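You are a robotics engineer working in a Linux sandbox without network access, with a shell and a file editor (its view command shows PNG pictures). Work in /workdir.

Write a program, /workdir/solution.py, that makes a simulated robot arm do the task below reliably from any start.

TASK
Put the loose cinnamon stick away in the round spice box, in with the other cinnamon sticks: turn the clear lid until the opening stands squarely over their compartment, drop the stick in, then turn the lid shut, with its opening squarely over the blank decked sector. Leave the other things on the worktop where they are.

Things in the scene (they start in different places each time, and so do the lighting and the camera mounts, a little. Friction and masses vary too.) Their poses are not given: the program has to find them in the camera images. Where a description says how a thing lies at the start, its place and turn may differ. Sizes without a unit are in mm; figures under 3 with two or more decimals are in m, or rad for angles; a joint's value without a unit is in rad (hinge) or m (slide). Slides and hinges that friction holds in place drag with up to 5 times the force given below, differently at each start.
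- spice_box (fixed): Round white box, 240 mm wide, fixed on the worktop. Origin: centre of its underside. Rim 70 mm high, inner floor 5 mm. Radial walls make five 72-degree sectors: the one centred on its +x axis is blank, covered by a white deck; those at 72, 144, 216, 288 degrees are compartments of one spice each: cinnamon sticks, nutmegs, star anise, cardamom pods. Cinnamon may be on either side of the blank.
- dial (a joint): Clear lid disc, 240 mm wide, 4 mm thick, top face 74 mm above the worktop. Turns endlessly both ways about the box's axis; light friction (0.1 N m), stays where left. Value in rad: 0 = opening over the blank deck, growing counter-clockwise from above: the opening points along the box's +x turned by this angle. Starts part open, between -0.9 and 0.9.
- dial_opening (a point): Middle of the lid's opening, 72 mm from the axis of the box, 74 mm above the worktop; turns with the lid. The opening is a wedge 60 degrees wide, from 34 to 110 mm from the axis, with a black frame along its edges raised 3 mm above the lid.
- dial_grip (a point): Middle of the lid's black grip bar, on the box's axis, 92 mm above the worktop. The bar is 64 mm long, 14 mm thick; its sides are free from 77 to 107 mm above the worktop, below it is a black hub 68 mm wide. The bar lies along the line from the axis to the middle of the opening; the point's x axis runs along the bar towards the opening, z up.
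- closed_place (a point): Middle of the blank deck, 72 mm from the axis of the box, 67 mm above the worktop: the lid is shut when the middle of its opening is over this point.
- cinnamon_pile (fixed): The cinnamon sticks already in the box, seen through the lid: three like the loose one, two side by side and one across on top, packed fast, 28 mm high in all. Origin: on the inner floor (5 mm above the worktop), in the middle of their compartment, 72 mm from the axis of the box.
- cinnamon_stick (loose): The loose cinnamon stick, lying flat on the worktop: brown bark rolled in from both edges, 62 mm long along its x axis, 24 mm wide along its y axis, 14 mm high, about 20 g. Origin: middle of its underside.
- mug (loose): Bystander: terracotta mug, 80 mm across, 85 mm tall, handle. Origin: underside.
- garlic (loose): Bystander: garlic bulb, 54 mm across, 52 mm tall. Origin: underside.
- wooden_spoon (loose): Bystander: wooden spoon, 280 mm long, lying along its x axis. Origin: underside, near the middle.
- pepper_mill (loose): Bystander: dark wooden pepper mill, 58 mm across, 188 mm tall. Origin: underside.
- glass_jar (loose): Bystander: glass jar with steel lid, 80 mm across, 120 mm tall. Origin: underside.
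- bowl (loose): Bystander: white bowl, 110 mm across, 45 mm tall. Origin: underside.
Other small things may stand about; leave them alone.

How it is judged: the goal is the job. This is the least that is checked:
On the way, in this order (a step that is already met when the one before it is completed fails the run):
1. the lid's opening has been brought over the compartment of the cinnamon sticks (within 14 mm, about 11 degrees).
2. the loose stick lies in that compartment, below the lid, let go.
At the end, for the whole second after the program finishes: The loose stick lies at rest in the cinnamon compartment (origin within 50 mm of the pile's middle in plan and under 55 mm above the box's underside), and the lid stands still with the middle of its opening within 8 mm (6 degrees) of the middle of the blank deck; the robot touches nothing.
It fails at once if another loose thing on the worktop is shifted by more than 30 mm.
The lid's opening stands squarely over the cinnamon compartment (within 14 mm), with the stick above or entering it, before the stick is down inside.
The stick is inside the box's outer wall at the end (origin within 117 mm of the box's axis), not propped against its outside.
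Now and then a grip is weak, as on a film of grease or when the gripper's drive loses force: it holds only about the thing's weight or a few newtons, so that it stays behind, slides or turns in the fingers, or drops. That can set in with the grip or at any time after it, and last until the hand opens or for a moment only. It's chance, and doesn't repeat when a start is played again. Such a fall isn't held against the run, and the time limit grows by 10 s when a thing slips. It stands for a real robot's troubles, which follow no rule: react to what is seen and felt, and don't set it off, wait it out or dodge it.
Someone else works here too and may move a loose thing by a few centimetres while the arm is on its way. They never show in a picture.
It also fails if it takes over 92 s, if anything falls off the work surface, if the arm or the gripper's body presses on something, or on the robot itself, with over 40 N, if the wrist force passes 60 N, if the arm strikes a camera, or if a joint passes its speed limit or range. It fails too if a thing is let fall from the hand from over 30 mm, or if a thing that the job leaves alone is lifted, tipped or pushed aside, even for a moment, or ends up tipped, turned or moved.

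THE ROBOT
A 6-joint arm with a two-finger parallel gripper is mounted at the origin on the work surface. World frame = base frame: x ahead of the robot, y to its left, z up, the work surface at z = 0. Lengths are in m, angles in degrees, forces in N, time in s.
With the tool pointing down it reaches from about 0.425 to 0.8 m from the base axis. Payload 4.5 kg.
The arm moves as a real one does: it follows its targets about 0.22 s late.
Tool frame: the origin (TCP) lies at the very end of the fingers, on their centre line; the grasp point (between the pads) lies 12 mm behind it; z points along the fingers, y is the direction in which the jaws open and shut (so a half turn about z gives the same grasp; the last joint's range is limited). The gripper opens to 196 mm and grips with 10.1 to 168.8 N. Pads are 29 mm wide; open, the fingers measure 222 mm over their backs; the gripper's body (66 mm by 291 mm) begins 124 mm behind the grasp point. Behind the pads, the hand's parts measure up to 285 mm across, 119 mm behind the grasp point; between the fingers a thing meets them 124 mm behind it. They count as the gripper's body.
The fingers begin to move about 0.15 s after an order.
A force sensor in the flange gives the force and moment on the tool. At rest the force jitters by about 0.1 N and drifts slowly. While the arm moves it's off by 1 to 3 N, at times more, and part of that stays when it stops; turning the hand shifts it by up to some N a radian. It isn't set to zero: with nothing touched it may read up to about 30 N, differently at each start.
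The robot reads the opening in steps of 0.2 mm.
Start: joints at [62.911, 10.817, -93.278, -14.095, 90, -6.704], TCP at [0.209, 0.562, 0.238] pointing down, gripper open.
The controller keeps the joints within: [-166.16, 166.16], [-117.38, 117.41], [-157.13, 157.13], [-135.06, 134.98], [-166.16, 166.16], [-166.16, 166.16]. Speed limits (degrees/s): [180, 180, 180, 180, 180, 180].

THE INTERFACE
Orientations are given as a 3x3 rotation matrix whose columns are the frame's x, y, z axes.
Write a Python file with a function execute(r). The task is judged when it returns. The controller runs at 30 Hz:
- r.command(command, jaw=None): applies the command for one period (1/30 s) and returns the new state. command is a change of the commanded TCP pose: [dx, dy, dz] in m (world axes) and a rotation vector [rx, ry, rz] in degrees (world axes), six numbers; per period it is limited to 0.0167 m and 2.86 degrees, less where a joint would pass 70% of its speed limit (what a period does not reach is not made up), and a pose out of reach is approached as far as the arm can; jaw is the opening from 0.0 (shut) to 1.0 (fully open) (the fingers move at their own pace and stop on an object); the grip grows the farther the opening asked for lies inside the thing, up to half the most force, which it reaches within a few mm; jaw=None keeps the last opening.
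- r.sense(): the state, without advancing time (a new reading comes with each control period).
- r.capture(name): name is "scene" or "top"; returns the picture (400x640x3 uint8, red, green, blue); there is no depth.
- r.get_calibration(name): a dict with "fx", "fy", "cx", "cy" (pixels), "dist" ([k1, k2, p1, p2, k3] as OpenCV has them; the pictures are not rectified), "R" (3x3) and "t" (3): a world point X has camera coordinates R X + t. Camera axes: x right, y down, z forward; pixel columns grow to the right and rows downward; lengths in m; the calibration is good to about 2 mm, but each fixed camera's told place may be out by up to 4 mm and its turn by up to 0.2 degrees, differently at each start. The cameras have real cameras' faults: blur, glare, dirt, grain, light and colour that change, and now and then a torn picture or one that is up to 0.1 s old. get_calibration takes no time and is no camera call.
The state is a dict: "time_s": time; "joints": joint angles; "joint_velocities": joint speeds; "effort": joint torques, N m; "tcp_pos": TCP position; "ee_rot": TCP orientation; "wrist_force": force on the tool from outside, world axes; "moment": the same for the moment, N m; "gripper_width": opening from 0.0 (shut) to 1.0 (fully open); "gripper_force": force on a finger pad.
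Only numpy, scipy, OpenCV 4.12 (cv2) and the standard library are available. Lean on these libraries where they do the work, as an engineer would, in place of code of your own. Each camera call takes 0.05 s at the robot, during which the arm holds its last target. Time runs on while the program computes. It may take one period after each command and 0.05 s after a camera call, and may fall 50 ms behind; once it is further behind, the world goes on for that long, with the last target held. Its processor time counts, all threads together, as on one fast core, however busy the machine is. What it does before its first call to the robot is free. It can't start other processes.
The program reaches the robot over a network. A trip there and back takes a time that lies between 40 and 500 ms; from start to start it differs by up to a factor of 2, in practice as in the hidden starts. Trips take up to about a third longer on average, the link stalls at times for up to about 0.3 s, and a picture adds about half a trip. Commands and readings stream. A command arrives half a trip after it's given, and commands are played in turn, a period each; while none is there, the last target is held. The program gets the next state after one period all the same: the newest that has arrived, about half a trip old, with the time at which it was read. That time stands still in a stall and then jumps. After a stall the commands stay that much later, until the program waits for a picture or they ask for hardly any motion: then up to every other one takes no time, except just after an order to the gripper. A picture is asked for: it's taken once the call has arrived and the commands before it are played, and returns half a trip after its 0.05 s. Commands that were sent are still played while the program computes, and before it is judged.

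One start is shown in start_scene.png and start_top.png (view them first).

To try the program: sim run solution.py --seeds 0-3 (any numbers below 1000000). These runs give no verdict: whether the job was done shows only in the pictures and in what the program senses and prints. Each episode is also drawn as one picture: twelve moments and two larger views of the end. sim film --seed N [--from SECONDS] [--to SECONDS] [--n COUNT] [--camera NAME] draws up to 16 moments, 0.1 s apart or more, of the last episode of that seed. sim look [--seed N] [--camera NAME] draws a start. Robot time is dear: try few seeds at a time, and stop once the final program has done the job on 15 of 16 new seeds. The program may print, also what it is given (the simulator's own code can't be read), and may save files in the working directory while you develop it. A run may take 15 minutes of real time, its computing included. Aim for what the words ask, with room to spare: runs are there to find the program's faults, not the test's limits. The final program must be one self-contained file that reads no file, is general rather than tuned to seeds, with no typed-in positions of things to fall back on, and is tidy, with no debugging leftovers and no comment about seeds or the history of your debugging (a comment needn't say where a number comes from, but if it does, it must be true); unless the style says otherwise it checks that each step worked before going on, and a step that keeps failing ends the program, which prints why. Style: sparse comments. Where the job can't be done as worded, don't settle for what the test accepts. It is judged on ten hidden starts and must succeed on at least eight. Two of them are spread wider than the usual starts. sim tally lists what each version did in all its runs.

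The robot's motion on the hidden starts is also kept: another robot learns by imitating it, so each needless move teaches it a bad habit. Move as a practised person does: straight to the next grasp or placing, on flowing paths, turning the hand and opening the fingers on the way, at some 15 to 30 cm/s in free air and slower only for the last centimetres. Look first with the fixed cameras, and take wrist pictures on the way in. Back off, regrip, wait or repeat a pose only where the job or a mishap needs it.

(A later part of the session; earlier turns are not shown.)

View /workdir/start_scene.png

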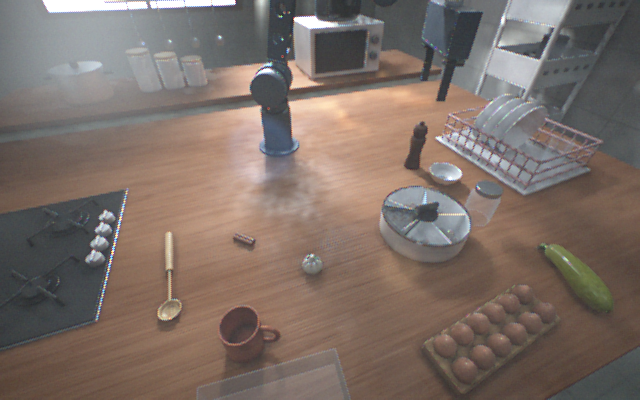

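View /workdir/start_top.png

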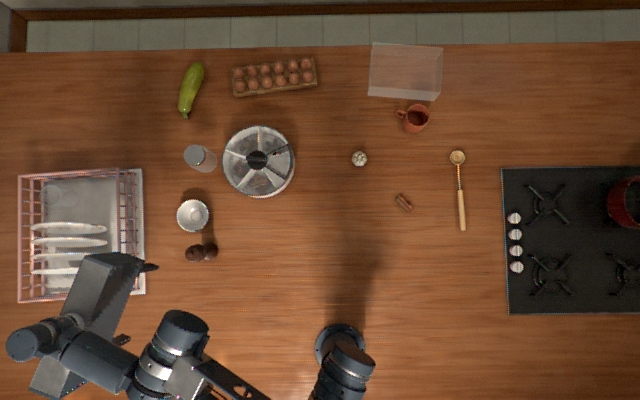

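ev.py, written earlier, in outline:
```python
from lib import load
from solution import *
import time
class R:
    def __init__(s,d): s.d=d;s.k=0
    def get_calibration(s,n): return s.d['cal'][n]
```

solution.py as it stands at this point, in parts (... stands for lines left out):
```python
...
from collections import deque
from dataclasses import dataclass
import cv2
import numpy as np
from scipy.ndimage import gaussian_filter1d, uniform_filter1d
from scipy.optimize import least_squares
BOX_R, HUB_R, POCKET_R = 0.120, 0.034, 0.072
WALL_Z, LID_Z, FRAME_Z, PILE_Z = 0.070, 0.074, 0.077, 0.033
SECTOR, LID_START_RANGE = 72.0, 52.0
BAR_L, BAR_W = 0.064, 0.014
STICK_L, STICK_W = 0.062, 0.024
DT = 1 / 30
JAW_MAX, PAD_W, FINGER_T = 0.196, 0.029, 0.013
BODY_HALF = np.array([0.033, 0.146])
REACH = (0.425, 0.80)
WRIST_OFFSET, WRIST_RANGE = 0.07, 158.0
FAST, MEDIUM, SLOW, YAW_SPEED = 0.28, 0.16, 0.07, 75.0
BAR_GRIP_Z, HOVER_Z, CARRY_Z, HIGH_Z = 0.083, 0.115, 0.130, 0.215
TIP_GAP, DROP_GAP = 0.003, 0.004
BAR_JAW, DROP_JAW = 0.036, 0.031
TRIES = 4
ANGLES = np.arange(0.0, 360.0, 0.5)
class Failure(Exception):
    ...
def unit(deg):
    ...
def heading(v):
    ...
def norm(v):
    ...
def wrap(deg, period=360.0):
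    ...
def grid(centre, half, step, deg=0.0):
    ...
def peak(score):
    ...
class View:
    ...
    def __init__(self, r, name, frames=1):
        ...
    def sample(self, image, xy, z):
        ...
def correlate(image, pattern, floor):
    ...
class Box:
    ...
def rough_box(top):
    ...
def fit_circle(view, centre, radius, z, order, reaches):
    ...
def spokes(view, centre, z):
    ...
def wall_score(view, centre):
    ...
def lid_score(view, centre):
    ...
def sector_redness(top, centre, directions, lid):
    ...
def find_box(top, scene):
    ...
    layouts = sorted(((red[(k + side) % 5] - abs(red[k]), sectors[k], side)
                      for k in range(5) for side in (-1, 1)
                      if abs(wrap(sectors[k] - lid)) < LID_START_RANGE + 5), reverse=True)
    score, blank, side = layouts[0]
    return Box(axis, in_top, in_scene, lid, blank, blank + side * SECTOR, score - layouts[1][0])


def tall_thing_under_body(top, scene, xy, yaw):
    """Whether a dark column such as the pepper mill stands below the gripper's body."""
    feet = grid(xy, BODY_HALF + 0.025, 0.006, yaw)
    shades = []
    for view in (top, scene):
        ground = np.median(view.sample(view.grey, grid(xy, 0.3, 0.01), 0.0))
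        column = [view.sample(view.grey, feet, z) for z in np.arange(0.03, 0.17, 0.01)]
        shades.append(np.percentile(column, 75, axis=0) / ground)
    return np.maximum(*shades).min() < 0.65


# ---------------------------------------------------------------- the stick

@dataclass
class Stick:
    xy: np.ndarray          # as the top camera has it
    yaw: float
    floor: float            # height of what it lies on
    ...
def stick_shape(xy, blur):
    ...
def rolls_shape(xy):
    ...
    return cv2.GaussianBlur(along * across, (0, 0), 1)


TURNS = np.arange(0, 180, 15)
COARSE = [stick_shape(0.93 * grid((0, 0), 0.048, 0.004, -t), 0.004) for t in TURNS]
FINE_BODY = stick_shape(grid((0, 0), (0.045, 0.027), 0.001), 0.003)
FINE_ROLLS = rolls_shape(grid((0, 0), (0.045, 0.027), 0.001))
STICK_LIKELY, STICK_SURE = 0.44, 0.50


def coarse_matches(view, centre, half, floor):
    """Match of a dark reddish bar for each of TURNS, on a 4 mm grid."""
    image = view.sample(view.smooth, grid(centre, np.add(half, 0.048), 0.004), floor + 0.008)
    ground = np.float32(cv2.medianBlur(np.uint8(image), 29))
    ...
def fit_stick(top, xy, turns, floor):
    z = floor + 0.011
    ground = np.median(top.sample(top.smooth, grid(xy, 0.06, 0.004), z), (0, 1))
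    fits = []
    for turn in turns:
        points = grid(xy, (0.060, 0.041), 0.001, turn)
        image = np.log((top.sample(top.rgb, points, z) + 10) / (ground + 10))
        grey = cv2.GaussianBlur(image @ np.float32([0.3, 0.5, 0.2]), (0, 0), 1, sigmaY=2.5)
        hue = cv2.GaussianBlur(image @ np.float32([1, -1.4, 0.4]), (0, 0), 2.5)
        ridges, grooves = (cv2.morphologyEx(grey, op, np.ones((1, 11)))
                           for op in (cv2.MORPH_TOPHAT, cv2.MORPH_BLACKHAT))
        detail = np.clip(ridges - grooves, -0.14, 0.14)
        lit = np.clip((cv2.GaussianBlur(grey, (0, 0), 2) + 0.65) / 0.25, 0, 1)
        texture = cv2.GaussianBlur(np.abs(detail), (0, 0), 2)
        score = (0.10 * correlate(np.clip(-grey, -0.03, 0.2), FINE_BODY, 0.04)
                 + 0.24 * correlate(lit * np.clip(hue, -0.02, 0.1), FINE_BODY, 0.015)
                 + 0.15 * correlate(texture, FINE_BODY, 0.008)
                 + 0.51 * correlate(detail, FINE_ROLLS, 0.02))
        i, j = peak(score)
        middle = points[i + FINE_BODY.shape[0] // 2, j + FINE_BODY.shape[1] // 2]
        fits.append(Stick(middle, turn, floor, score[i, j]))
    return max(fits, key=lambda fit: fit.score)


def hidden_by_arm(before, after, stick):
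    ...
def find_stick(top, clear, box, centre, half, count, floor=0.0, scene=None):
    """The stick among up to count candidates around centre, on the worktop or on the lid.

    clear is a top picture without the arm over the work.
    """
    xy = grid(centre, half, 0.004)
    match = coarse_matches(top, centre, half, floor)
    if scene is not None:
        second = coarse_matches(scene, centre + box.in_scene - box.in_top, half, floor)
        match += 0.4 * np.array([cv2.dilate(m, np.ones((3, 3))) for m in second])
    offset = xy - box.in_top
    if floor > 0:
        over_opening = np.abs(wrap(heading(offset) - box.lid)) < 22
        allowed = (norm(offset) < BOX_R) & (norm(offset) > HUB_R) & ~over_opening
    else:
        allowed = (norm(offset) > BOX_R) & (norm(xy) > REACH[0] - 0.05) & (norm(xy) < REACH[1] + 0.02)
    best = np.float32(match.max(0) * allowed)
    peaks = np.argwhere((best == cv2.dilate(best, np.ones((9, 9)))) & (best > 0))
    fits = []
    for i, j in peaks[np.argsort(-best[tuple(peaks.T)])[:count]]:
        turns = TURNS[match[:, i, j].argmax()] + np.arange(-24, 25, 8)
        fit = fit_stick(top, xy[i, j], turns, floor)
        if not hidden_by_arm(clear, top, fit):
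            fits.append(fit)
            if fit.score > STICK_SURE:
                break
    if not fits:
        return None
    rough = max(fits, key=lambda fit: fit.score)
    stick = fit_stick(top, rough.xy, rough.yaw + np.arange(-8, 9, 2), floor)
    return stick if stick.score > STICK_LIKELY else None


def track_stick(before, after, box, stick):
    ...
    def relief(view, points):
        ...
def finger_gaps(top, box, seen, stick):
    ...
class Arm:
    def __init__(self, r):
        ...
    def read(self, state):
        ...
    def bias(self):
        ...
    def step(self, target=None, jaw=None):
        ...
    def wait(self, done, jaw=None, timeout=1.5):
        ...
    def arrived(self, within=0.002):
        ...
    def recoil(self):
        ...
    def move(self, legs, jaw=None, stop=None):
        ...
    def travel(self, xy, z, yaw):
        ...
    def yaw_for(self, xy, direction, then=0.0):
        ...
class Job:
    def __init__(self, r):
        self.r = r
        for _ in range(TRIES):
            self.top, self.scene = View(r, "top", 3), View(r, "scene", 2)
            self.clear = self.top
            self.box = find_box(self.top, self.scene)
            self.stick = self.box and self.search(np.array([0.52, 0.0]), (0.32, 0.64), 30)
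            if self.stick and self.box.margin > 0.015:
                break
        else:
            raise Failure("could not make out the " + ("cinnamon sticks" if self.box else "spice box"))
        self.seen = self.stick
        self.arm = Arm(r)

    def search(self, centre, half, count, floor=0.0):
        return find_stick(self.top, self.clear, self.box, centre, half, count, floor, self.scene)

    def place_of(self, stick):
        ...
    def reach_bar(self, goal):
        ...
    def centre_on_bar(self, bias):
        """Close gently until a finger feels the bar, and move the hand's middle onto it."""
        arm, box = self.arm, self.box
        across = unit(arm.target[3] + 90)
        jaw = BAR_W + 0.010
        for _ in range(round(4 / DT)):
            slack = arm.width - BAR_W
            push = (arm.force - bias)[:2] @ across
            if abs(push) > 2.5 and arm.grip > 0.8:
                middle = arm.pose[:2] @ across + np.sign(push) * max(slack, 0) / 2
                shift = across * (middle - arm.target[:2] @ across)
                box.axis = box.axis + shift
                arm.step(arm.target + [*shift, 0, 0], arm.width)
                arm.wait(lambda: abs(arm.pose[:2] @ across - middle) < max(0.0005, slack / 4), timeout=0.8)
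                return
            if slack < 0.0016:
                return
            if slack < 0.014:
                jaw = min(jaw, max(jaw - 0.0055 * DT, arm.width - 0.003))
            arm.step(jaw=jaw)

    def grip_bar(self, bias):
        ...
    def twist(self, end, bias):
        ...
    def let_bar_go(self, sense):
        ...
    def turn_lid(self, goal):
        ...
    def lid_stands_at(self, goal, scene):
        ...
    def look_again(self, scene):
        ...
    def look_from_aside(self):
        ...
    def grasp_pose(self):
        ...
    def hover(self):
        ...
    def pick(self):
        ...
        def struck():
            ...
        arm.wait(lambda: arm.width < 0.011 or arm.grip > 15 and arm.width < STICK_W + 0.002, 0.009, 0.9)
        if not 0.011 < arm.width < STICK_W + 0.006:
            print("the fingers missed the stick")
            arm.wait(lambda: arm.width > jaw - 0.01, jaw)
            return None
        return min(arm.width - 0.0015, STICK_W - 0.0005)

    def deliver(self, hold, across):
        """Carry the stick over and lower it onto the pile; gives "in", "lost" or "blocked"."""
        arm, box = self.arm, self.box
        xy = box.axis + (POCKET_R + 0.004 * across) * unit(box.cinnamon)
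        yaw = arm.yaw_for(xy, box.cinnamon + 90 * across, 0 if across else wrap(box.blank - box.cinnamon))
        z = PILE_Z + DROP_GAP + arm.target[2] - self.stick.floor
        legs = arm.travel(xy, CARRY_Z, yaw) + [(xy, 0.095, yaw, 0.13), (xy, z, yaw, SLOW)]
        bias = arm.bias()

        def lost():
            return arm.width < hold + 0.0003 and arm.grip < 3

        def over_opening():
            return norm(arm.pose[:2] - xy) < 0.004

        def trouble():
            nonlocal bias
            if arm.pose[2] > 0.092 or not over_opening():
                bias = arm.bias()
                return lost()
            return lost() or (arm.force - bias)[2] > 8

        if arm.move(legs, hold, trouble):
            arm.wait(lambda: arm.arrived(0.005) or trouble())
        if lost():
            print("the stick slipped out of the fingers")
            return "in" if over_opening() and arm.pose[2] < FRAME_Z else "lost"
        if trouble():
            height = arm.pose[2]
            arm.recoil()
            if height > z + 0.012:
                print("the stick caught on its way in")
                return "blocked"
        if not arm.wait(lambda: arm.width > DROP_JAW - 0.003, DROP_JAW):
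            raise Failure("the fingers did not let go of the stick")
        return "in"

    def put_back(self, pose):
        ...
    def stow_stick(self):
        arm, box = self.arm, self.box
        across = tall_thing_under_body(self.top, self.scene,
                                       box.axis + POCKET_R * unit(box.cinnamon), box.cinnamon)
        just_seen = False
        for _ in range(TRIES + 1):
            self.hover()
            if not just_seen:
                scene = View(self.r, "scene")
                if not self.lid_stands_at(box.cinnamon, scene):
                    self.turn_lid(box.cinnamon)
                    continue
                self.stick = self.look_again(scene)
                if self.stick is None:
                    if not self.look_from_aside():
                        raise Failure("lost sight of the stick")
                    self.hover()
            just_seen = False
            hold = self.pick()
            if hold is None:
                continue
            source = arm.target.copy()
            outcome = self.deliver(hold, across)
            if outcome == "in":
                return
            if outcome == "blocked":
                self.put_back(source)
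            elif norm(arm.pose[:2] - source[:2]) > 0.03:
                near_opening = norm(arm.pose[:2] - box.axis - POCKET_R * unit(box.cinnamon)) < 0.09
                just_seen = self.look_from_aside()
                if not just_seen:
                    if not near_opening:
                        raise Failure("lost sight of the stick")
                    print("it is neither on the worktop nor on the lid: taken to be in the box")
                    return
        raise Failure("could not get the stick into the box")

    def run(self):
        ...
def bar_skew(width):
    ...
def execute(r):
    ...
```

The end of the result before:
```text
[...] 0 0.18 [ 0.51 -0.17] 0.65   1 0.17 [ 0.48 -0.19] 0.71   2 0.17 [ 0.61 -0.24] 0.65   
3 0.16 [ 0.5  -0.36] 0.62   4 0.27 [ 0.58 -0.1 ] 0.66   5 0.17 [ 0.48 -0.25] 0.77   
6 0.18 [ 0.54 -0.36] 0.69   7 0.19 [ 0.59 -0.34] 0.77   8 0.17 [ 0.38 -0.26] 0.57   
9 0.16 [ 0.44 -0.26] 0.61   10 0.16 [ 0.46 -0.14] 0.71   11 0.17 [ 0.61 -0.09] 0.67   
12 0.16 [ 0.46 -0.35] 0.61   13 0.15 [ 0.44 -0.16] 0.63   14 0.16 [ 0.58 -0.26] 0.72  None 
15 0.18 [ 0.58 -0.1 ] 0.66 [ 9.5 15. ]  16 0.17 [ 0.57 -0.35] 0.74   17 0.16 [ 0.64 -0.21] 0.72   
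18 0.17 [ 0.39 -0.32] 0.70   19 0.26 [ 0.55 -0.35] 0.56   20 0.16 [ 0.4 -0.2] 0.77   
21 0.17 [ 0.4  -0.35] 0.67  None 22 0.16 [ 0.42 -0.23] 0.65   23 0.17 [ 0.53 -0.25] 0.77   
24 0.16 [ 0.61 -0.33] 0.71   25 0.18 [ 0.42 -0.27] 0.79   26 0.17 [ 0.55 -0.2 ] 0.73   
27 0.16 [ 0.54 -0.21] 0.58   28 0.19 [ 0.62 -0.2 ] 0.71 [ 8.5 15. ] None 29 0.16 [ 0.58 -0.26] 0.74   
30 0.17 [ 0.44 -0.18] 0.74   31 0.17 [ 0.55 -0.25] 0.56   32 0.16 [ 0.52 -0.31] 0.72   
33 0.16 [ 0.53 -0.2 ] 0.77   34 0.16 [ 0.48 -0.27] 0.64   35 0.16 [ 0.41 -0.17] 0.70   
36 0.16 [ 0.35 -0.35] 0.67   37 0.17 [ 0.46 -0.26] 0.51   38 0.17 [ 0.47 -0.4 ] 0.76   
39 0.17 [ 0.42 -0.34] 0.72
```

```bash
cd /workdir; sed -i 's/arm.step(arm.target + \[\*shift, 0, 0\], arm.width)/arm.step(arm.target + [*shift, 0, 0], arm.width + 0.002)/; s/jaw - 0.0055 \* DT/jaw - 0.005 * DT/' solution.py
(cat solution.py tail.py inj.py; echo "LIDT=99;DROP=lambda p,s:norm(p[:2]-s.job.box.axis)<.17") > devA.py
(cat solution.py tail.py inj.py; echo "LIDT=99;DROP=lambda p,s:norm(p[:2]-s.job.box.axis)<.38 and p[2]>.1
tall_thing_under_body=lambda *a:True") > devB.py
(cat solution.py tail.py; echo "_po=Job.place_of
def _q(self,st):
    return _po(self,st)+(0 if getattr(self,'done',0) else .012)*unit(st.yaw)
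Job.place_of=_q
_pb=Job.put_back
def _r(self,p): self.done=1;_pb(self,p)
Job.put_back=_r") > devC.py
sim run devA.py --seeds 3; sim run devB.py --seeds 9; sim run devC.py --seeds 5
```

```text
seed 3: stopped at 26.17 s: the force at the wrist passed 60 N (26.17 s, 0.47 s of it while the program computed)
  peaks (forces smoothed over 0.04 s; joint_speed as a share of its limit): {'wrist_N': 60.61, 'joint_speed': 0.21}; upsets: ['cinnamon_stick was moved 25 mm at 10.5 s']
  printed:
      7.2 grip_bar -> True F20 w13.7
      8.5 twist -> True F30 w13.7 axis-top [-0.2  1.4] scene-top [ 1.4 -1. ]
     11.3 look_again -> stick d=[-13.  25.] dyaw=0 sc=0.74 F0 w54.0
     14.1 pick -> 0.02187636641221374 F2 w23.4
    inject drop 16.8 [527.6   7.1 131.3]
    the stick slipped out of the fingers
     17.7 deliver -> lost F3 w22.1
     20.6 look_from_aside -> True F3 w21.9
    the fingers struck something beside the stick
     26.1 pick -> None F47 w54.0
    log 16
seed 3 drawn, picture: /workdir/pics/film_58_3.png
1 run
seed 9: ran (32.92 s, 0.11 s of it while the program computed)
  peaks (forces smoothed over 0.04 s; joint_speed as a share of its limit): {'wrist_N': 31.15, 'joint_speed': 0.42}; upsets: ['cinnamon_stick was moved 22 mm at 10.5 s']
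  printed:
      6.3 grip_bar -> True F13 w13.9
      8.4 twist -> True F25 w13.7 axis-top [-3.7 -3.4] scene-top [-5.6 -2. ]
     10.9 look_again -> stick d=[-19.5 -11. ] dyaw=0 sc=0.62 F0 w54.0
     13.3 pick -> 0.02187636641221374 F3 w23.4
    inject drop 14.8583 [ 454.7 -212.5  129.3]
    the stick slipped out of the fingers
     15.6 deliver -> lost F4 w22.1
     17.6 look_from_aside -> True F6 w21.9
     21.6 pick -> 0.02187636641221374 F4 w23.4
     25.4 deliver -> in F5 w29.3
     28.4 grip_bar -> True F8 w13.7
     30.2 twist -> True F32 w13.7 axis-top [-3.5 -3.4] scene-top [-5.6 -2. ]
    the stick is put away and the lid is shut
    log 16
seed 9 drawn, picture: /workdir/pics/film_59_9.png
1 run
seed 5: ran (34.24 s, 0.09 s of it while the program computed)
  peaks (forces smoothed over 0.04 s; joint_speed as a share of its limit): {'wrist_N': 29.43, 'joint_speed': 0.41}
  printed:
      7.1 grip_bar -> True F32 w13.7
      8.7 twist -> True F11 w13.7 axis-top [-0.4  1. ] scene-top [ 1.1 -1.1]
     11.2 look_again -> stick d=[0. 0.] dyaw=0 sc=0.77 F0 w54.0
     13.2 pick -> 0.02206189312977099 F4 w23.6
    the stick caught on its way in
     16.5 deliver -> blocked F23 w23.6
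     21.7 look_again -> stick d=[-1.2  3.8] dyaw=0 sc=0.77 F0 w52.9
     23.9 pick -> 0.02187636641221374 F3 w23.4
     28.0 deliver -> in F5 w29.5
     29.9 grip_bar -> True F3 w13.7
     31.6 twist -> True F7 w13.7 axis-top [-0.4  1. ] scene-top [ 1.1 -1.1]
    the stick is put away and the lid is shut
    log 17
seed 5 drawn, picture: /workdir/pics/film_60_5.png
1 run
```

```bash
cd /workdir; sim film --seed 3 --from 17 --to 26.1 --n 12 --camera top; ls runs | tail -3
```

View /workdir/pics/film_58_3.png

```text
picture: /workdir/pics/part_0_3.png
015.pkl
016.pkl
017.pkl
```

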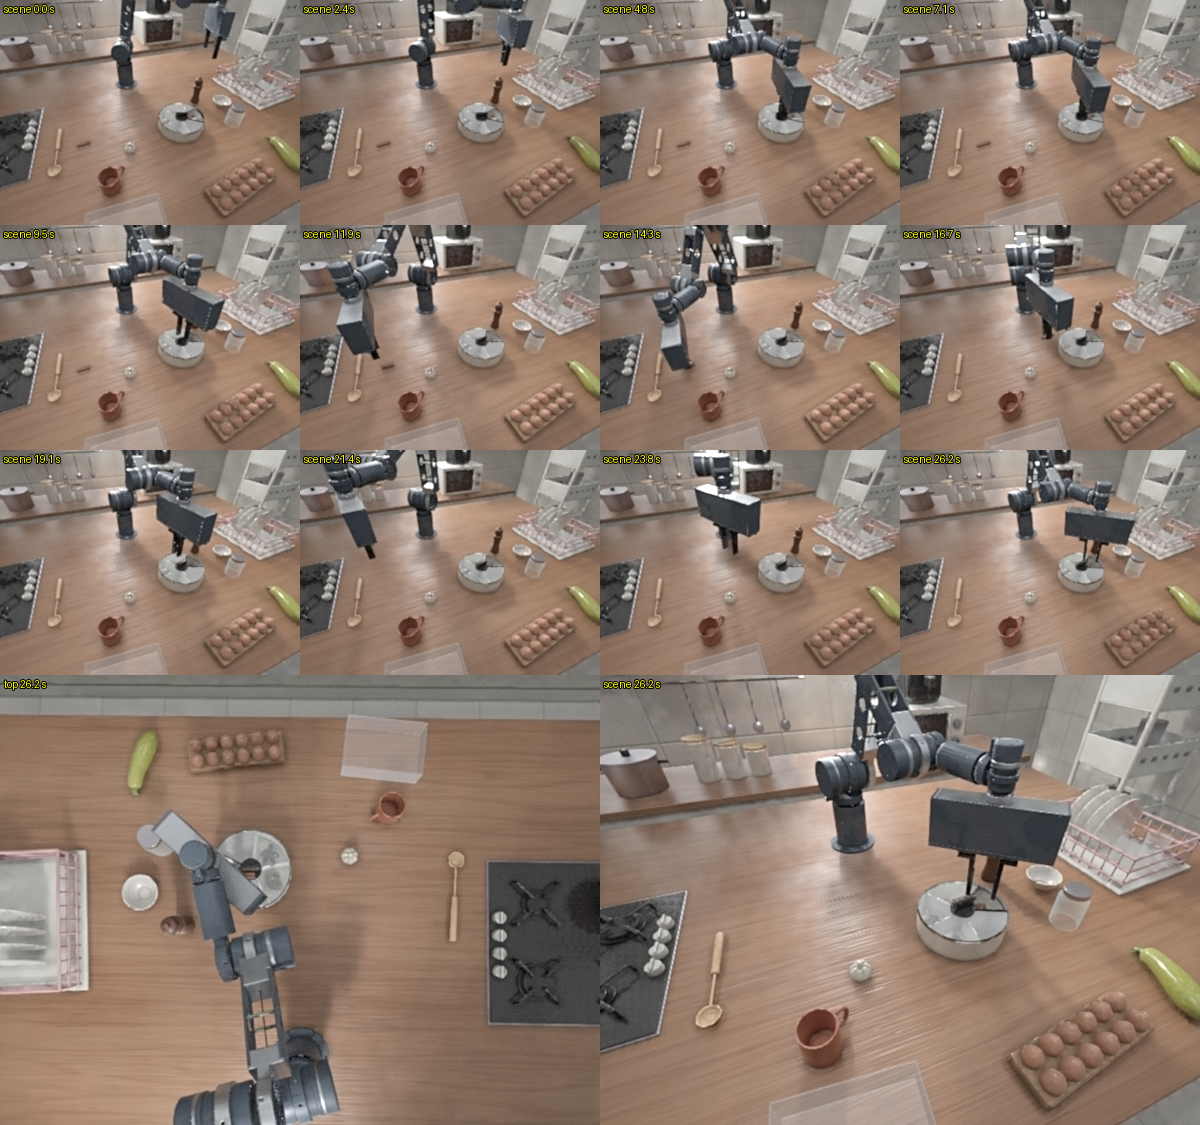

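```bash
cd /workdir; sim film --seed 3 --from 21 --to 21.3 --n 1 --camera top; ls -t pics | head -2; python3 -c "
import cv2,glob,os
f=max(glob.glob('pics/part*'),key=os.path.getmtime);a=cv2.imread(f);print(a.shape)
b=cv2.imread('pics/film_58_3.png')
h,w=a.shape[:2]
cv2.imwrite('z.png',cv2.resize(a,None,fx=1400/w,fy=1400/w,interpolation=cv2.INTER_CUBIC))
cv2.imwrite('z2.png',cv2.resize(b[840:970,890:1030],None,fx=6,fy=6,interpolation=cv2.INTER_CUBIC))"
```

View /workdir/z.png

View /workdir/z2.png

```text
picture: /workdir/pics/part_1_3.png
part_1_3.png
part_0_3.png
(450, 1200, 3)
```

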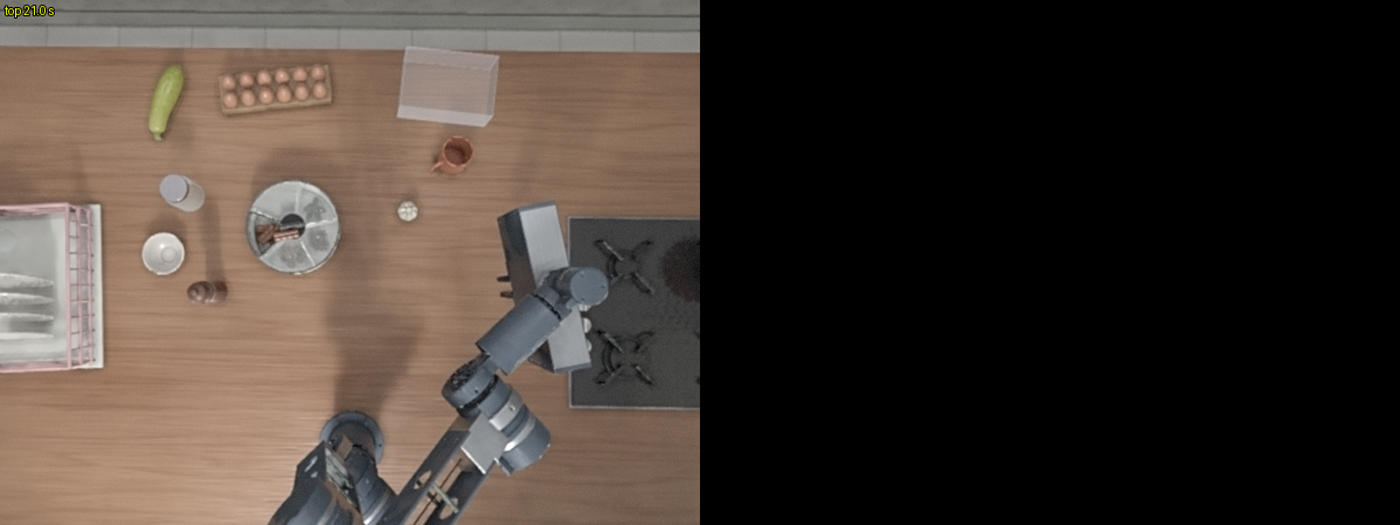

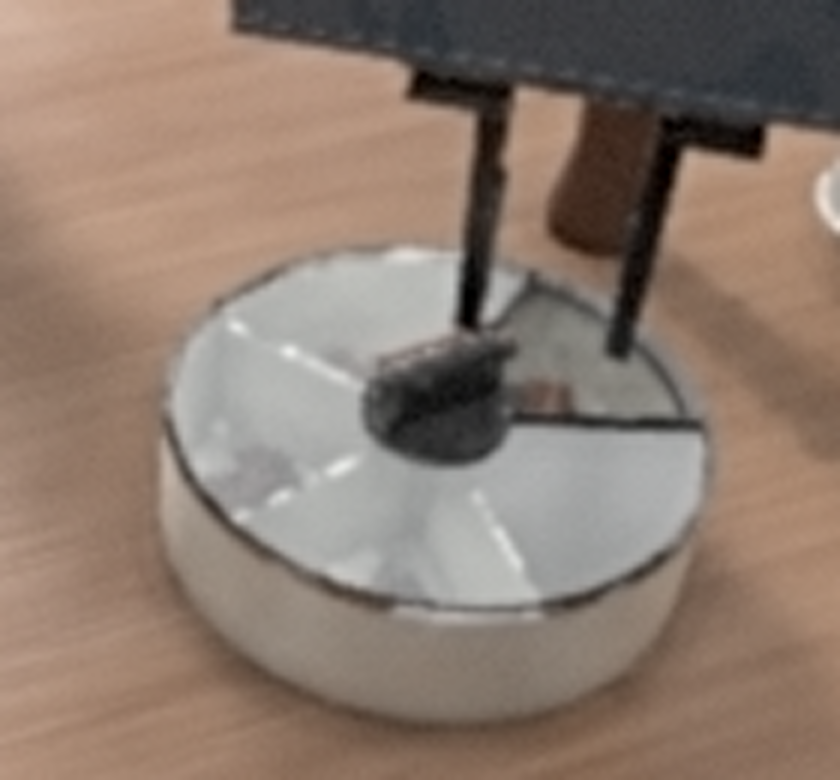

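```bash
cd /workdir; python3 - <<'E'
s=open('solution.py').read()
def rep(a,b):
    global s
    assert s.count(a)==1,a
    s=s.replace(a,b)
a=s.index('    offset = xy - box.in_top\n    if floor > 0:');b=s.index('    peaks = np.argwhere')
s=s[:a]+'''
    def allowed(points):
        offset = points - box.in_top
        if floor > 0:
            over_opening = (np.abs(wrap(heading(offset) - box.lid)) < 27) & (norm(offset) > HUB_R)
            return (norm(offset) < BOX_R) & ~over_opening
        return (norm(offset) > BOX_R) & (norm(points) > REACH[0] - 0.05) & (norm(points) < REACH[1] + 0.02)

    best = np.float32(match.max(0) * allowed(xy))
'''+s[b:]
rep("        if not hidden_by_arm(clear, top, fit):","        if allowed(fit.xy) and not hidden_by_arm(clear, top, fit):")
rep("        lit = np.clip((cv2.GaussianBlur(grey, (0, 0), 2) + 0.65) / 0.25, 0, 1)\n","        # Deep shadow on the wood is as red as the bark.\n        lit = 1 if floor > 0 else np.clip((cv2.GaussianBlur(grey, (0, 0), 2) + 0.65) / 0.25, 0, 1)\n")
open('solution.py','w').write(s)
E
(cat solution.py tail.py; echo "_d=Job.deliver
def _q(self,hold,across):
    if getattr(self,'done',0): return _d(self,hold,across)
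    self.done=1;a=self.arm;xy=self.box.axis+.078*unit(self.box.cinnamon+130)
    a.move(a.travel(xy,CARRY_Z,a.target[3]),hold);a.wait(a.arrived);a.wait(lambda:False,.04,.5);return 'lost'
Job.deliver=_q
_s=Job.search
def _s2(self,*a):
    o=_s(self,*a);print('search',o);return o
Job.search=_s2") > devA.py; sim run devA.py --seeds 6-7 | grep -v drawn
```

```text
seed 6: ran (33.71 s, 0.45 s of it while the program computed)
  peaks (forces smoothed over 0.04 s; joint_speed as a share of its limit): {'wrist_N': 31.71, 'joint_speed': 0.41}
  printed:
    search Stick(xy=array([ 0.5, -0.4]), yaw=np.int64(109), floor=0.0, score=np.float32(0.6518407))
      7.0 grip_bar -> True F22 w13.7
      8.3 twist -> True F32 w13.7 axis-top [ 0.2 -0.3] scene-top [-1.3 -1.5]
     10.9 look_again -> stick d=[0. 0.] dyaw=0 sc=0.65 F0 w54.0
     13.2 pick -> 0.02187636641221374 F4 w23.4
    search None
    search Stick(xy=array([0.6, 0.1]), yaw=np.int64(105), floor=0.074, score=np.float32(0.6556931))
     19.2 look_from_aside -> True F5 w40.1
     24.7 pick -> 0.02187636641221374 F4 w23.4
     27.4 deliver -> in F4 w28.0
     29.3 grip_bar -> True F9 w13.7
     31.0 twist -> True F6 w13.7 axis-top [0.2 0. ] scene-top [-1.3 -1.5]
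    the stick is put away and the lid is shut
    log 18
seed 7: ran (35.61 s, 0.53 s of it while the program computed)
  peaks (forces smoothed over 0.04 s; joint_speed as a share of its limit): {'wrist_N': 23.15, 'joint_speed': 0.42}
  printed:
    search Stick(xy=array([ 0.6, -0.3]), yaw=np.int64(-2), floor=0.0, score=np.float32(0.76575863))
      6.5 grip_bar -> True F4 w13.7
      8.9 twist -> True F24 w13.7 axis-top [1.9 1. ] scene-top [5.4 2. ]
     11.9 look_again -> stick d=[0. 0.] dyaw=0 sc=0.77 F0 w54.0
     14.0 pick -> 0.02187636641221374 F4 w23.4
    search None
    search Stick(xy=array([0.6, 0.3]), yaw=np.int64(-4), floor=0.074, score=np.float32(0.48177198))
     21.1 look_from_aside -> True F5 w40.1
     26.8 pick -> 0.02187636641221374 F4 w23.4
     29.5 deliver -> in F6 w28.9
     31.3 grip_bar -> True F7 w13.7
     33.0 twist -> True F10 w13.7 axis-top [1.7 1. ] scene-top [5.4 2. ]
    the stick is put away and the lid is shut
    log 19
2 run
```

```bash
cd /workdir; python3 - <<'E'
s=open('solution.py').read()
s=s.replace("return stick if stick.score > STICK_LIKELY else None","return stick if stick.score > (STICK_ON_LID if floor > 0 else STICK_LIKELY) else None").replace("STICK_LIKELY, STICK_SURE = 0.44, 0.50","STICK_ON_LID, STICK_LIKELY, STICK_SURE = 0.36, 0.44, 0.50")
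open('solution.py','w').write(s)
from ev import *
import pickle,glob
rho=[]
for i,d in enumerate(load()):
    r=R(d);T,S=View(r,'top',3),View(r,'scene',2);b=find_box(T,S)
    p=b.axis+.072*unit(b.cinnamon);rho.append(norm(p))
    feet=grid((.42,.35),.16,.006);sh=[]
    for v in(T,S):
        g=np.median(v.sample(v.grey,grid(p,.3,.01),0.))
        sh.append(np.percentile([v.sample(v.grey,feet,z) for z in np.arange(.03,.17,.01)],75,axis=0)/g)
    m=np.maximum(*sh);f=feet[peak(-m)];o=f-p
    print(i,'%.2f'%m.min(),f,'d %.3f'%norm(f-b.axis),np.abs([o@unit(b.cinnamon),o@unit(b.cinnamon+90)]),tall_thing_under_body(T,S,p,b.cinnamon),end=' | ' if i%2==0 else '\n')
print(np.sort(rho)[:8].round(3).tolist())
X=[];Y=[]
for f in glob.glob('runs/*.pkl'):
    for c,j,st in pickle.load(open(f,'rb'))[0][::15]:
        q=np.radians(st['joints']);p=st['tcp_pos'];X.append([1,np.sin(q[1]),np.cos(q[1]),np.sin(q[1]-q[2]),np.cos(q[1]-q[2])]);Y.append([p[:2]@unit(st['joints'][0]),p[2]])
C=np.linalg.lstsq(np.array(X),np.array(Y),rcond=None)[0];print(C.round(3).tolist(),np.abs(np.array(X)@C-Y).max())
for rr in(.425,.40,.37,.34):
  for z in(.04,.13):
    f=least_squares(lambda q:np.array([1,np.sin(q[0]),np.cos(q[0]),np.sin(q[0]-q[1]),np.cos(q[0]-q[1])])@C-[np.sqrt(rr*rr-.07**2),z],[.3,-2.]);q=np.degrees(f.x);print(rr,z,q,90-q[0]+q[1])
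E
```

```text
0 0.71 [0.4  0.42] d 0.439 [0.37 0.03] False | 1 0.50 [0.37 0.39] d 0.265 [0.25 0.2 ] False
2 0.43 [0.4  0.42] d 0.351 [0.25 0.15] False | 3 0.44 [0.41 0.34] d 0.238 [0.14 0.11] False
4 0.53 [0.32 0.41] d 0.359 [0.22 0.33] False | 5 0.34 [0.34 0.4 ] d 0.358 [0.06 0.33] False
6 0.35 [0.43 0.42] d 0.345 [0.32 0.24] False | 7 0.46 [0.4  0.34] d 0.221 [0.29 0.02] False
8 0.36 [0.38 0.41] d 0.250 [0.08 0.2 ] False | 9 0.39 [0.33 0.4 ] d 0.379 [0.18 0.36] False
10 0.40 [0.38 0.41] d 0.423 [0.49 0.04] False | 11 0.70 [0.34 0.4 ] d 0.336 [0.23 0.15] False
12 0.84 [0.38 0.34] d 0.274 [0.25 0.21] False | 13 0.46 [0.35 0.37] d 0.321 [0.06 0.3 ] False
14 0.66 [0.34 0.39] d 0.315 [0.06 0.29] False | 15 0.23 [0.32 0.37] d 0.325 [0.17 0.31] False
16 0.39 [0.37 0.37] d 0.152 [0.21 0.05] False | 17 0.51 [0.36 0.44] d 0.328 [0.34 0.18] False
18 0.53 [0.37 0.38] d 0.437 [0.04 0.44] False | 19 0.56 [0.4  0.45] d 0.339 [0.28 0.27] False
20 0.57 [0.35 0.37] d 0.326 [0.4  0.04] False | 21 0.69 [0.4  0.42] d 0.292 [0.22 0.04] False
22 0.48 [0.37 0.41] d 0.364 [0.29 0.07] False | 23 0.34 [0.37 0.4 ] d 0.221 [0.15 0.02] False
24 0.32 [0.33 0.43] d 0.435 [0.5  0.09] False | 25 1.13 [0.4 0.4] d 0.470 [0.09 0.47] False
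26 0.33 [0.4  0.39] d 0.264 [0.17 0.1 ] False | 27 0.53 [0.38 0.4 ] d 0.267 [0.07 0.27] False
28 0.90 [0.35 0.36] d 0.248 [0.22 0.2 ] False | 29 0.66 [0.41 0.38] d 0.197 [0.12 0.  ] False
30 0.42 [0.39 0.37] d 0.241 [0.31 0.03] False | 31 0.44 [0.37 0.39] d 0.386 [0.05 0.37] False
32 0.73 [0.34 0.37] d 0.272 [0.16 0.26] True | 33 0.38 [0.4  0.42] d 0.281 [0.27 0.2 ] False
34 0.41 [0.38 0.42] d 0.327 [0.25 0.05] False | 35 0.29 [0.34 0.4 ] d 0.384 [0.12 0.38] False
36 0.33 [0.39 0.42] d 0.371 [0.4  0.18] False | 37 0.43 [0.38 0.36] d 0.302 [0.3 0.2] False
38 0.49 [0.37 0.43] d 0.262 [0.18 0.07] False | 39 0.35 [0.34 0.41] d 0.219 [0.23 0.16] False
[0.446, 0.452, 0.455, 0.466, 0.468, 0.477, 0.506, 0.511]
[[0.222, -0.055], [0.374, -0.0], [0.001, 0.374], [0.312, 0.001], [-0.001, 0.31]] 0.0020275819068014123
0.425 0.04 [   8.29 -144.72] -63.00450079335569
0.425 0.13 [  -8.2  -135.23] -37.02922724203708
0.4 0.04 [   5.12 -148.88] -63.99935686803603
0.4 0.13 [ -12.78 -138.57] -35.78131764025656
0.37 0.04 [   0.9  -153.71] -64.61365007422437
0.37 0.13 [ -18.82 -142.2 ] -33.376006380986624
0.34 0.04 [  -4.08 -158.31] -64.23222099898248
0.34 0.13 [ -25.58 -145.34] -29.763363650931524
```

```bash
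cd /workdir; python3 - <<'E'
s=open('solution.py').read()
a=s.index('def tall_thing_under_body');b=s.index('# ---------------------------------------------------------------- the stick')
s=s[:a]+'''def column_under_body(top, scene, xy, yaw):
    """Contrast of the darkest upright column, such as the pepper mill, below the gripper's body."""
    feet = grid(xy, BODY_HALF + 0.025, 0.006, yaw)
    contrasts = []
    for view in (top, scene):
        side = 0.042 * unit(heading(feet - view.eye[:2]) + 90)
        left, middle, right = (np.array([view.sample(view.grey, feet + k * side, z)
                                         for z in np.arange(0.03, 0.17, 0.02)]) + 5 for k in (-1, 0, 1))
        contrasts.append(np.percentile(np.log(np.minimum(left, right) / middle), 25, axis=0))
    return np.minimum(*contrasts).max()


'''+s[b:]
a=s.index('        across = tall_thing_under_body');b=s.index('        just_seen = False')
s=s[:a]+s[b:]
s=s.replace('''        self.seen = self.stick
        self.arm''','''        self.seen = self.stick
        # The stick goes in along the radius, or crosswise if the gripper's body needs the room.
        pocket = self.box.axis + POCKET_R * unit(self.box.cinnamon)
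        radial, crosswise = (column_under_body(self.top, self.scene, pocket, self.box.cinnamon + turn)
                             for turn in (0, 90))
        self.crosswise = bool(radial > max(crosswise, 0.08))
        self.arm''').replace('def deliver(self, hold, across)','def deliver(self, hold)').replace('self.deliver(hold, across)','self.deliver(hold)')
s=s.replace('''        xy = box.axis + (POCKET_R + 0.004 * across) * unit(box.cinnamon)
        yaw = arm.yaw_for(xy, box.cinnamon + 90 * across, 0 if across else wrap(box.blank - box.cinnamon))
''','''        if self.crosswise:
            xy = box.axis + (POCKET_R + 0.004) * unit(box.cinnamon)
            yaw = arm.yaw_for(xy, box.cinnamon + 90)
        else:
            xy = box.axis + POCKET_R * unit(box.cinnamon)
            yaw = arm.yaw_for(xy, box.cinnamon, wrap(box.blank - box.cinnamon))
''')
open('solution.py','w').write(s)
from ev import *
import time
A=[];B=[]
for i,d in enumerate(load()):
    r=R(d);T,S=View(r,'top',3),View(r,'scene',2);b=find_box(T,S)
    p=b.axis+.072*unit(b.cinnamon);t=time.time()
    B.append([column_under_body(T,S,p,b.cinnamon+k) for k in(0,90)]);t=time.time()-t
    A.append(max(column_under_body(T,S,np.array([x,.38]),0) for x in(.33,.42)))
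print(np.array(A),np.array(B).T,t,sep='\n')
E
```

```text
[0.16 0.74 0.66 0.6  1.   1.01 0.62 0.33 0.64 1.   0.6  0.61 0.22 0.73 0.56 1.31 0.62 0.86 0.38 0.85 0.4  0.27 0.55 0.81 0.77 0.59 0.93 0.27 0.2  0.26 0.98 0.69 0.24 0.45 0.53 1.14 0.62 0.6  0.75 0.89]
[[ 0.02  0.   -0.02 -0.02  0.11  0.03  0.08  0.03  0.04  0.17  0.    0.13  0.04  0.03 -0.01  0.22  0.06 -0.01  0.16  0.    0.07 -0.    0.09  0.24  0.15  0.02  0.13 -0.03  0.02  0.01  0.05 -0.02  0.08  0.04 -0.    0.05
   0.05  0.04 -0.01 -0.  ]
 [ 0.2  -0.02  0.09 -0.04  0.11  0.06  0.08  0.02  0.03  0.17 -0.    0.13  0.04  0.09  0.1   0.    0.06  0.06  0.16  0.02  0.1   0.    0.12  0.76  0.15  0.01  0.09  0.19 -0.01  0.25  0.01  0.11  0.08  0.01  0.06  0.17
   0.17 -0.02  0.7   0.29]]
0.00835871696472168
```

```bash
cd /workdir; python3 - <<'E'
s=open('solution.py').read()
def rep(a,b):
    global s
    assert s.count(a)==1,a
    s=s.replace(a,b)
rep("def column_under_body(top, scene, xy, yaw)","def column_under_body(top, scene, box, yaw)")
rep("    feet = grid(xy, BODY_HALF + 0.025, 0.006, yaw)\n","    feet = grid(box.axis + POCKET_R * unit(box.cinnamon), BODY_HALF + 0.025, 0.006, yaw)\n    feet = feet[norm(feet - box.axis) > BOX_R + 0.025][None]\n")
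rep("        pocket = self.box.axis + POCKET_R * unit(self.box.cinnamon)\n","")
rep("self.scene, pocket, self.box","self.scene, self.box, self.box")
rep("max(crosswise, 0.08)","max(crosswise, 0.14)")
open('solution.py','w').write(s)
from ev import *
B=[]
for i,d in enumerate(load()):
    r=R(d);T,S=View(r,'top',3),View(r,'scene',2);b=find_box(T,S)
    B.append([column_under_body(T,S,b,b.cinnamon+k) for k in(0,90)])
print(np.array(B).T)
E
cat solution.py tail.py > dev.py; sim run dev.py --seeds 100-107 | grep -v drawn
```

```text
[[ 0.02  0.   -0.03 -0.02  0.03  0.03 -0.03  0.03  0.03 -0.03 -0.02  0.03  0.   -0.04 -0.03 -0.02 -0.01 -0.02 -0.04 -0.04  0.02 -0.02 -0.02 -0.02  0.02  0.02 -0.03 -0.04  0.01 -0.01  0.04 -0.03 -0.01  0.04 -0.01 -0.01
  -0.03  0.04 -0.01 -0.05]
 [-0.03 -0.05 -0.03 -0.04  0.01 -0.   -0.   -0.03 -0.01 -0.06 -0.    0.02  0.03 -0.04 -0.04 -0.01 -0.01  0.06 -0.01 -0.05  0.08 -0.02 -0.03  0.76  0.06 -0.06 -0.03 -0.03 -0.01  0.25 -0.08 -0.04  0.03 -0.04  0.06 -0.07
   0.02 -0.02  0.7  -0.03]]
seed 100: ran (23.07 s, 0.12 s of it while the program computed)
  peaks (forces smoothed over 0.04 s; joint_speed as a share of its limit): {'wrist_N': 16.85, 'joint_speed': 0.41}
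  printed:
      6.2 grip_bar -> True F7 w13.7
      7.3 twist -> True F14 w13.7 axis-top [1.  4.6] scene-top [-0.1  7.7]
     10.3 look_again -> stick d=[0. 0.] dyaw=0 sc=0.69 F0 w54.0
     12.3 pick -> 0.02187636641221374 F3 w23.4
     16.9 deliver -> in F4 w28.9
     18.7 grip_bar -> True F2 w13.7
     20.4 twist -> True F19 w13.7 axis-top [1.1 4.7] scene-top [-0.1  7.7]
    the stick is put away and the lid is shut
    log 20
seed 101: ran (26.25 s, 0.13 s of it while the program computed)
  peaks (forces smoothed over 0.04 s; joint_speed as a share of its limit): {'wrist_N': 15.71, 'joint_speed': 0.41}
  printed:
      7.0 grip_bar -> True F5 w13.7
      9.3 twist -> True F6 w13.7 axis-top [-0.8  0.2] scene-top [-0.4 -1.9]
     12.4 look_again -> stick d=[0. 0.] dyaw=0 sc=0.65 F0 w54.0
     14.6 pick -> 0.02187636641221374 F7 w23.4
     19.8 deliver -> in F8 w28.9
     21.7 grip_bar -> True F6 w13.7
     23.4 twist -> True F17 w13.7 axis-top [-0.8  0.3] scene-top [-0.4 -1.9]
    the stick is put away and the lid is shut
    log 22
seed 102: ran (24.05 s, 0.11 s of it while the program computed)
  peaks (forces smoothed over 0.04 s; joint_speed as a share of its limit): {'wrist_N': 24.75, 'joint_speed': 0.4}; upsets: ['cinnamon_stick was moved 26 mm at 10.8 s']
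  printed:
      6.8 grip_bar -> True F25 w13.7
      9.5 twist -> True F10 w13.7 axis-top [-5.3 -2.4] scene-top [-7.7 -2.6]
     11.5 look_again -> stick d=[-24.9   7.8] dyaw=0 sc=0.75 F0 w54.0
     13.9 pick -> 0.02187636641221374 F2 w23.4
     17.8 deliver -> in F5 w28.8
     19.6 grip_bar -> True F2 w13.7
     21.4 twist -> True F7 w13.7 axis-top [-5.3 -2.4] scene-top [-7.7 -2.6]
    the stick is put away and the lid is shut
    log 23
seed 103: ran (22.53 s, 0.13 s of it while the program computed)
  peaks (forces smoothed over 0.04 s; joint_speed as a share of its limit): {'wrist_N': 27.99, 'joint_speed': 0.4}; upsets: ['cinnamon_stick was moved 18 mm at 3.8 s']
  printed:
      6.8 grip_bar -> True F30 w14.1
      8.1 twist -> True F28 w13.7 axis-top [-1.1 -3.8] scene-top [  0.4 -10.8]
      9.9 look_again -> stick d=[  1.1 -17.9] dyaw=0 sc=0.68 F0 w54.0
     12.2 pick -> 0.02206189312977099 F4 w23.6
     16.0 deliver -> in F5 w28.2
     17.9 grip_bar -> True F1 w13.7
     19.9 twist -> True F16 w13.7 axis-top [-1.2 -3.9] scene-top [  0.4 -10.8]
    the stick is put away and the lid is shut
    log 21
seed 104: ran (24.08 s, 0.16 s of it while the program computed)
  peaks (forces smoothed over 0.04 s; joint_speed as a share of its limit): {'wrist_N': 6.97, 'joint_speed': 0.41}
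  printed:
      6.7 grip_bar -> True F5 w13.7
      8.2 twist -> True F6 w13.7 axis-top [ 4.9 -2.3] scene-top [ 7.4 -2.6]
     11.1 look_again -> stick d=[0. 0.] dyaw=0 sc=0.64 F0 w54.0
     13.1 pick -> 0.02206189312977099 F6 w23.6
     17.8 deliver -> in F6 w28.0
     19.7 grip_bar -> True F9 w13.7
     21.4 twist -> True F9 w13.7 axis-top [ 4.9 -2.3] scene-top [ 7.4 -2.6]
    the stick is put away and the lid is shut
    log 24
seed 105: ran (25.75 s, 0.12 s of it while the program computed)
  peaks (forces smoothed over 0.04 s; joint_speed as a share of its limit): {'wrist_N': 11.52, 'joint_speed': 0.41}; upsets: ['cinnamon_stick was moved 29 mm at 10.9 s']
  printed:
      6.0 grip_bar -> True F11 w13.7
      8.0 twist -> True F7 w13.7 axis-top [-5.4 -5.9] scene-top [-11.9  -4.9]
     11.1 look_again -> stick d=[22.7 20. ] dyaw=0 sc=0.68 F0 w54.0
     14.2 pick -> 0.02187636641221374 F8 w23.4
     18.9 deliver -> in F10 w28.6
     20.8 grip_bar -> True F15 w13.7
     22.9 twist -> True F16 w13.7 axis-top [-5.3 -5.9] scene-top [-11.9  -4.9]
    the stick is put away and the lid is shut
    log 27
seed 106: ran (24.78 s, 0.12 s of it while the program computed)
  peaks (forces smoothed over 0.04 s; joint_speed as a share of its limit): {'wrist_N': 14.09, 'joint_speed': 0.42}
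  printed:
      8.0 grip_bar -> True F12 w14.1
      9.8 twist -> True F14 w13.7 axis-top [0.4 2.8] scene-top [-2.8  3.1]
     12.5 look_again -> stick d=[0. 0.] dyaw=0 sc=0.78 F0 w54.0
     14.7 pick -> 0.02187636641221374 F6 w23.4
     18.3 deliver -> in F7 w28.9
     20.3 grip_bar -> True F18 w13.7
     22.1 twist -> True F14 w13.7 axis-top [0.3 2.7] scene-top [-2.8  3.1]
    the stick is put away and the lid is shut
    log 25
seed 107: ran (25.45 s, 0.12 s of it while the program computed)
  peaks (forces smoothed over 0.04 s; joint_speed as a share of its limit): {'wrist_N': 19.54, 'joint_speed': 0.41}
  printed:
      7.5 grip_bar -> True F20 w13.7
      8.9 twist -> True F21 w13.7 axis-top [1.5 5.2] scene-top [ 7.7 -0.1]
     12.6 look_again -> stick d=[0. 0.] dyaw=0 sc=0.65 F0 w54.0
     14.6 pick -> 0.02206189312977099 F7 w23.6
     19.0 deliver -> in F6 w28.6
     21.0 grip_bar -> True F10 w13.7
     22.7 twist -> True F11 w13.7 axis-top [1.4 5.3] scene-top [ 7.7 -0.1]
    the stick is put away and the lid is shut
    log 26
8 run
```

```bash
cd /workdir; (cat solution.py tail.py; cat <<'E'
def _shot(self,tag):
    a=self.arm;xy=.55*unit(-35);a.move(a.travel(xy,.19,a.yaw_for(xy,a.target[3])));T=View(self.r,'top',3);b=self.box
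    im=T.sample(T.rgb,grid(b.in_top,.125,.0008,b.cinnamon),.06);self.ims=getattr(self,'ims',[])+[np.uint8(np.clip(im/np.percentile(im,98)*250,0,255))[...,::-1]]
    S=View(self.r,'scene',2)
    print(tag,'lid-blank',wrap(ANGLES[np.argmax(lid_score(T,b.in_top)+lid_score(S,b.in_scene))]-b.blank),'wall',wrap(ANGLES[np.argmax(wall_score(T,b.in_top)+wall_score(S,b.in_scene))]+36-b.blank,72))
_ss=Job.stow_stick;_rr=Job.run
def _a(self): _ss(self);_shot(self,'open')
def _b(self):
    _rr(self);_shot(self,'shut');cv2.imwrite('/workdir/chk_%d.png'%int(self.box.axis[0]*1e5),np.vstack(self.ims))
Job.stow_stick=_a;Job.run=_b
E
) > devA.py; sim run devA.py --seeds 108-113 | grep -e seed -e lid-blank -e peaks -e deliver -e "the " | grep -v drawn; python3 -c "
import cv2,glob,numpy as np
cv2.imwrite('z.png',np.hstack([cv2.imread(f) for f in glob.glob('chk_*.png')]))"
```

View /workdir/z.png

```text
seed 108: ran (32.84 s, 0.12 s of it while the program computed)
  peaks (forces smoothed over 0.04 s; joint_speed as a share of its limit): {'wrist_N': 25.84, 'joint_speed': 0.43}; upsets: ['cinnamon_stick was moved 27 mm at 11.3 s']
     18.8 deliver -> in F6 w28.6
    open lid-blank -71.5 wall -0.5
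    shut lid-blank -0.5 wall -0.5
    the stick is put away and the lid is shut
seed 109: ran (30.73 s, 0.12 s of it while the program computed)
  peaks (forces smoothed over 0.04 s; joint_speed as a share of its limit): {'wrist_N': 34.15, 'joint_speed': 0.41}
     16.6 deliver -> in F4 w29.5
    open lid-blank -71.0 wall 0.0
    shut lid-blank -0.5 wall 0.0
    the stick is put away and the lid is shut
seed 110: ran (30.32 s, 0.07 s of it while the program computed)
  peaks (forces smoothed over 0.04 s; joint_speed as a share of its limit): {'wrist_N': 14.81, 'joint_speed': 0.41}
     16.1 deliver -> in F4 w28.9
    open lid-blank 70.5 wall 1.0
    shut lid-blank -0.5 wall 1.5
    the stick is put away and the lid is shut
seed 111: ran (29.07 s, 0.11 s of it while the program computed)
  peaks (forces smoothed over 0.04 s; joint_speed as a share of its limit): {'wrist_N': 42.42, 'joint_speed': 0.41}
     16.2 deliver -> in F5 w29.5
    open lid-blank -71.5 wall 0.0
    shut lid-blank -1.5 wall -1.0
    the stick is put away and the lid is shut
seed 112: ran (32.22 s, 0.11 s of it while the program computed)
  peaks (forces smoothed over 0.04 s; joint_speed as a share of its limit): {'wrist_N': 21.95, 'joint_speed': 0.41}
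     16.8 deliver -> in F6 w28.9
    open lid-blank -72.5 wall 0.0
    shut lid-blank -0.5 wall -0.5
    the stick is put away and the lid is shut
seed 113: ran (30.97 s, 0.11 s of it while the program computed)
  peaks (forces smoothed over 0.04 s; joint_speed as a share of its limit): {'wrist_N': 27.97, 'joint_speed': 0.58}
     16.9 deliver -> in F5 w28.8
    open lid-blank -72.0 wall 0.0
    shut lid-blank -1.5 wall 0.0
    the stick is put away and the lid is shut
```

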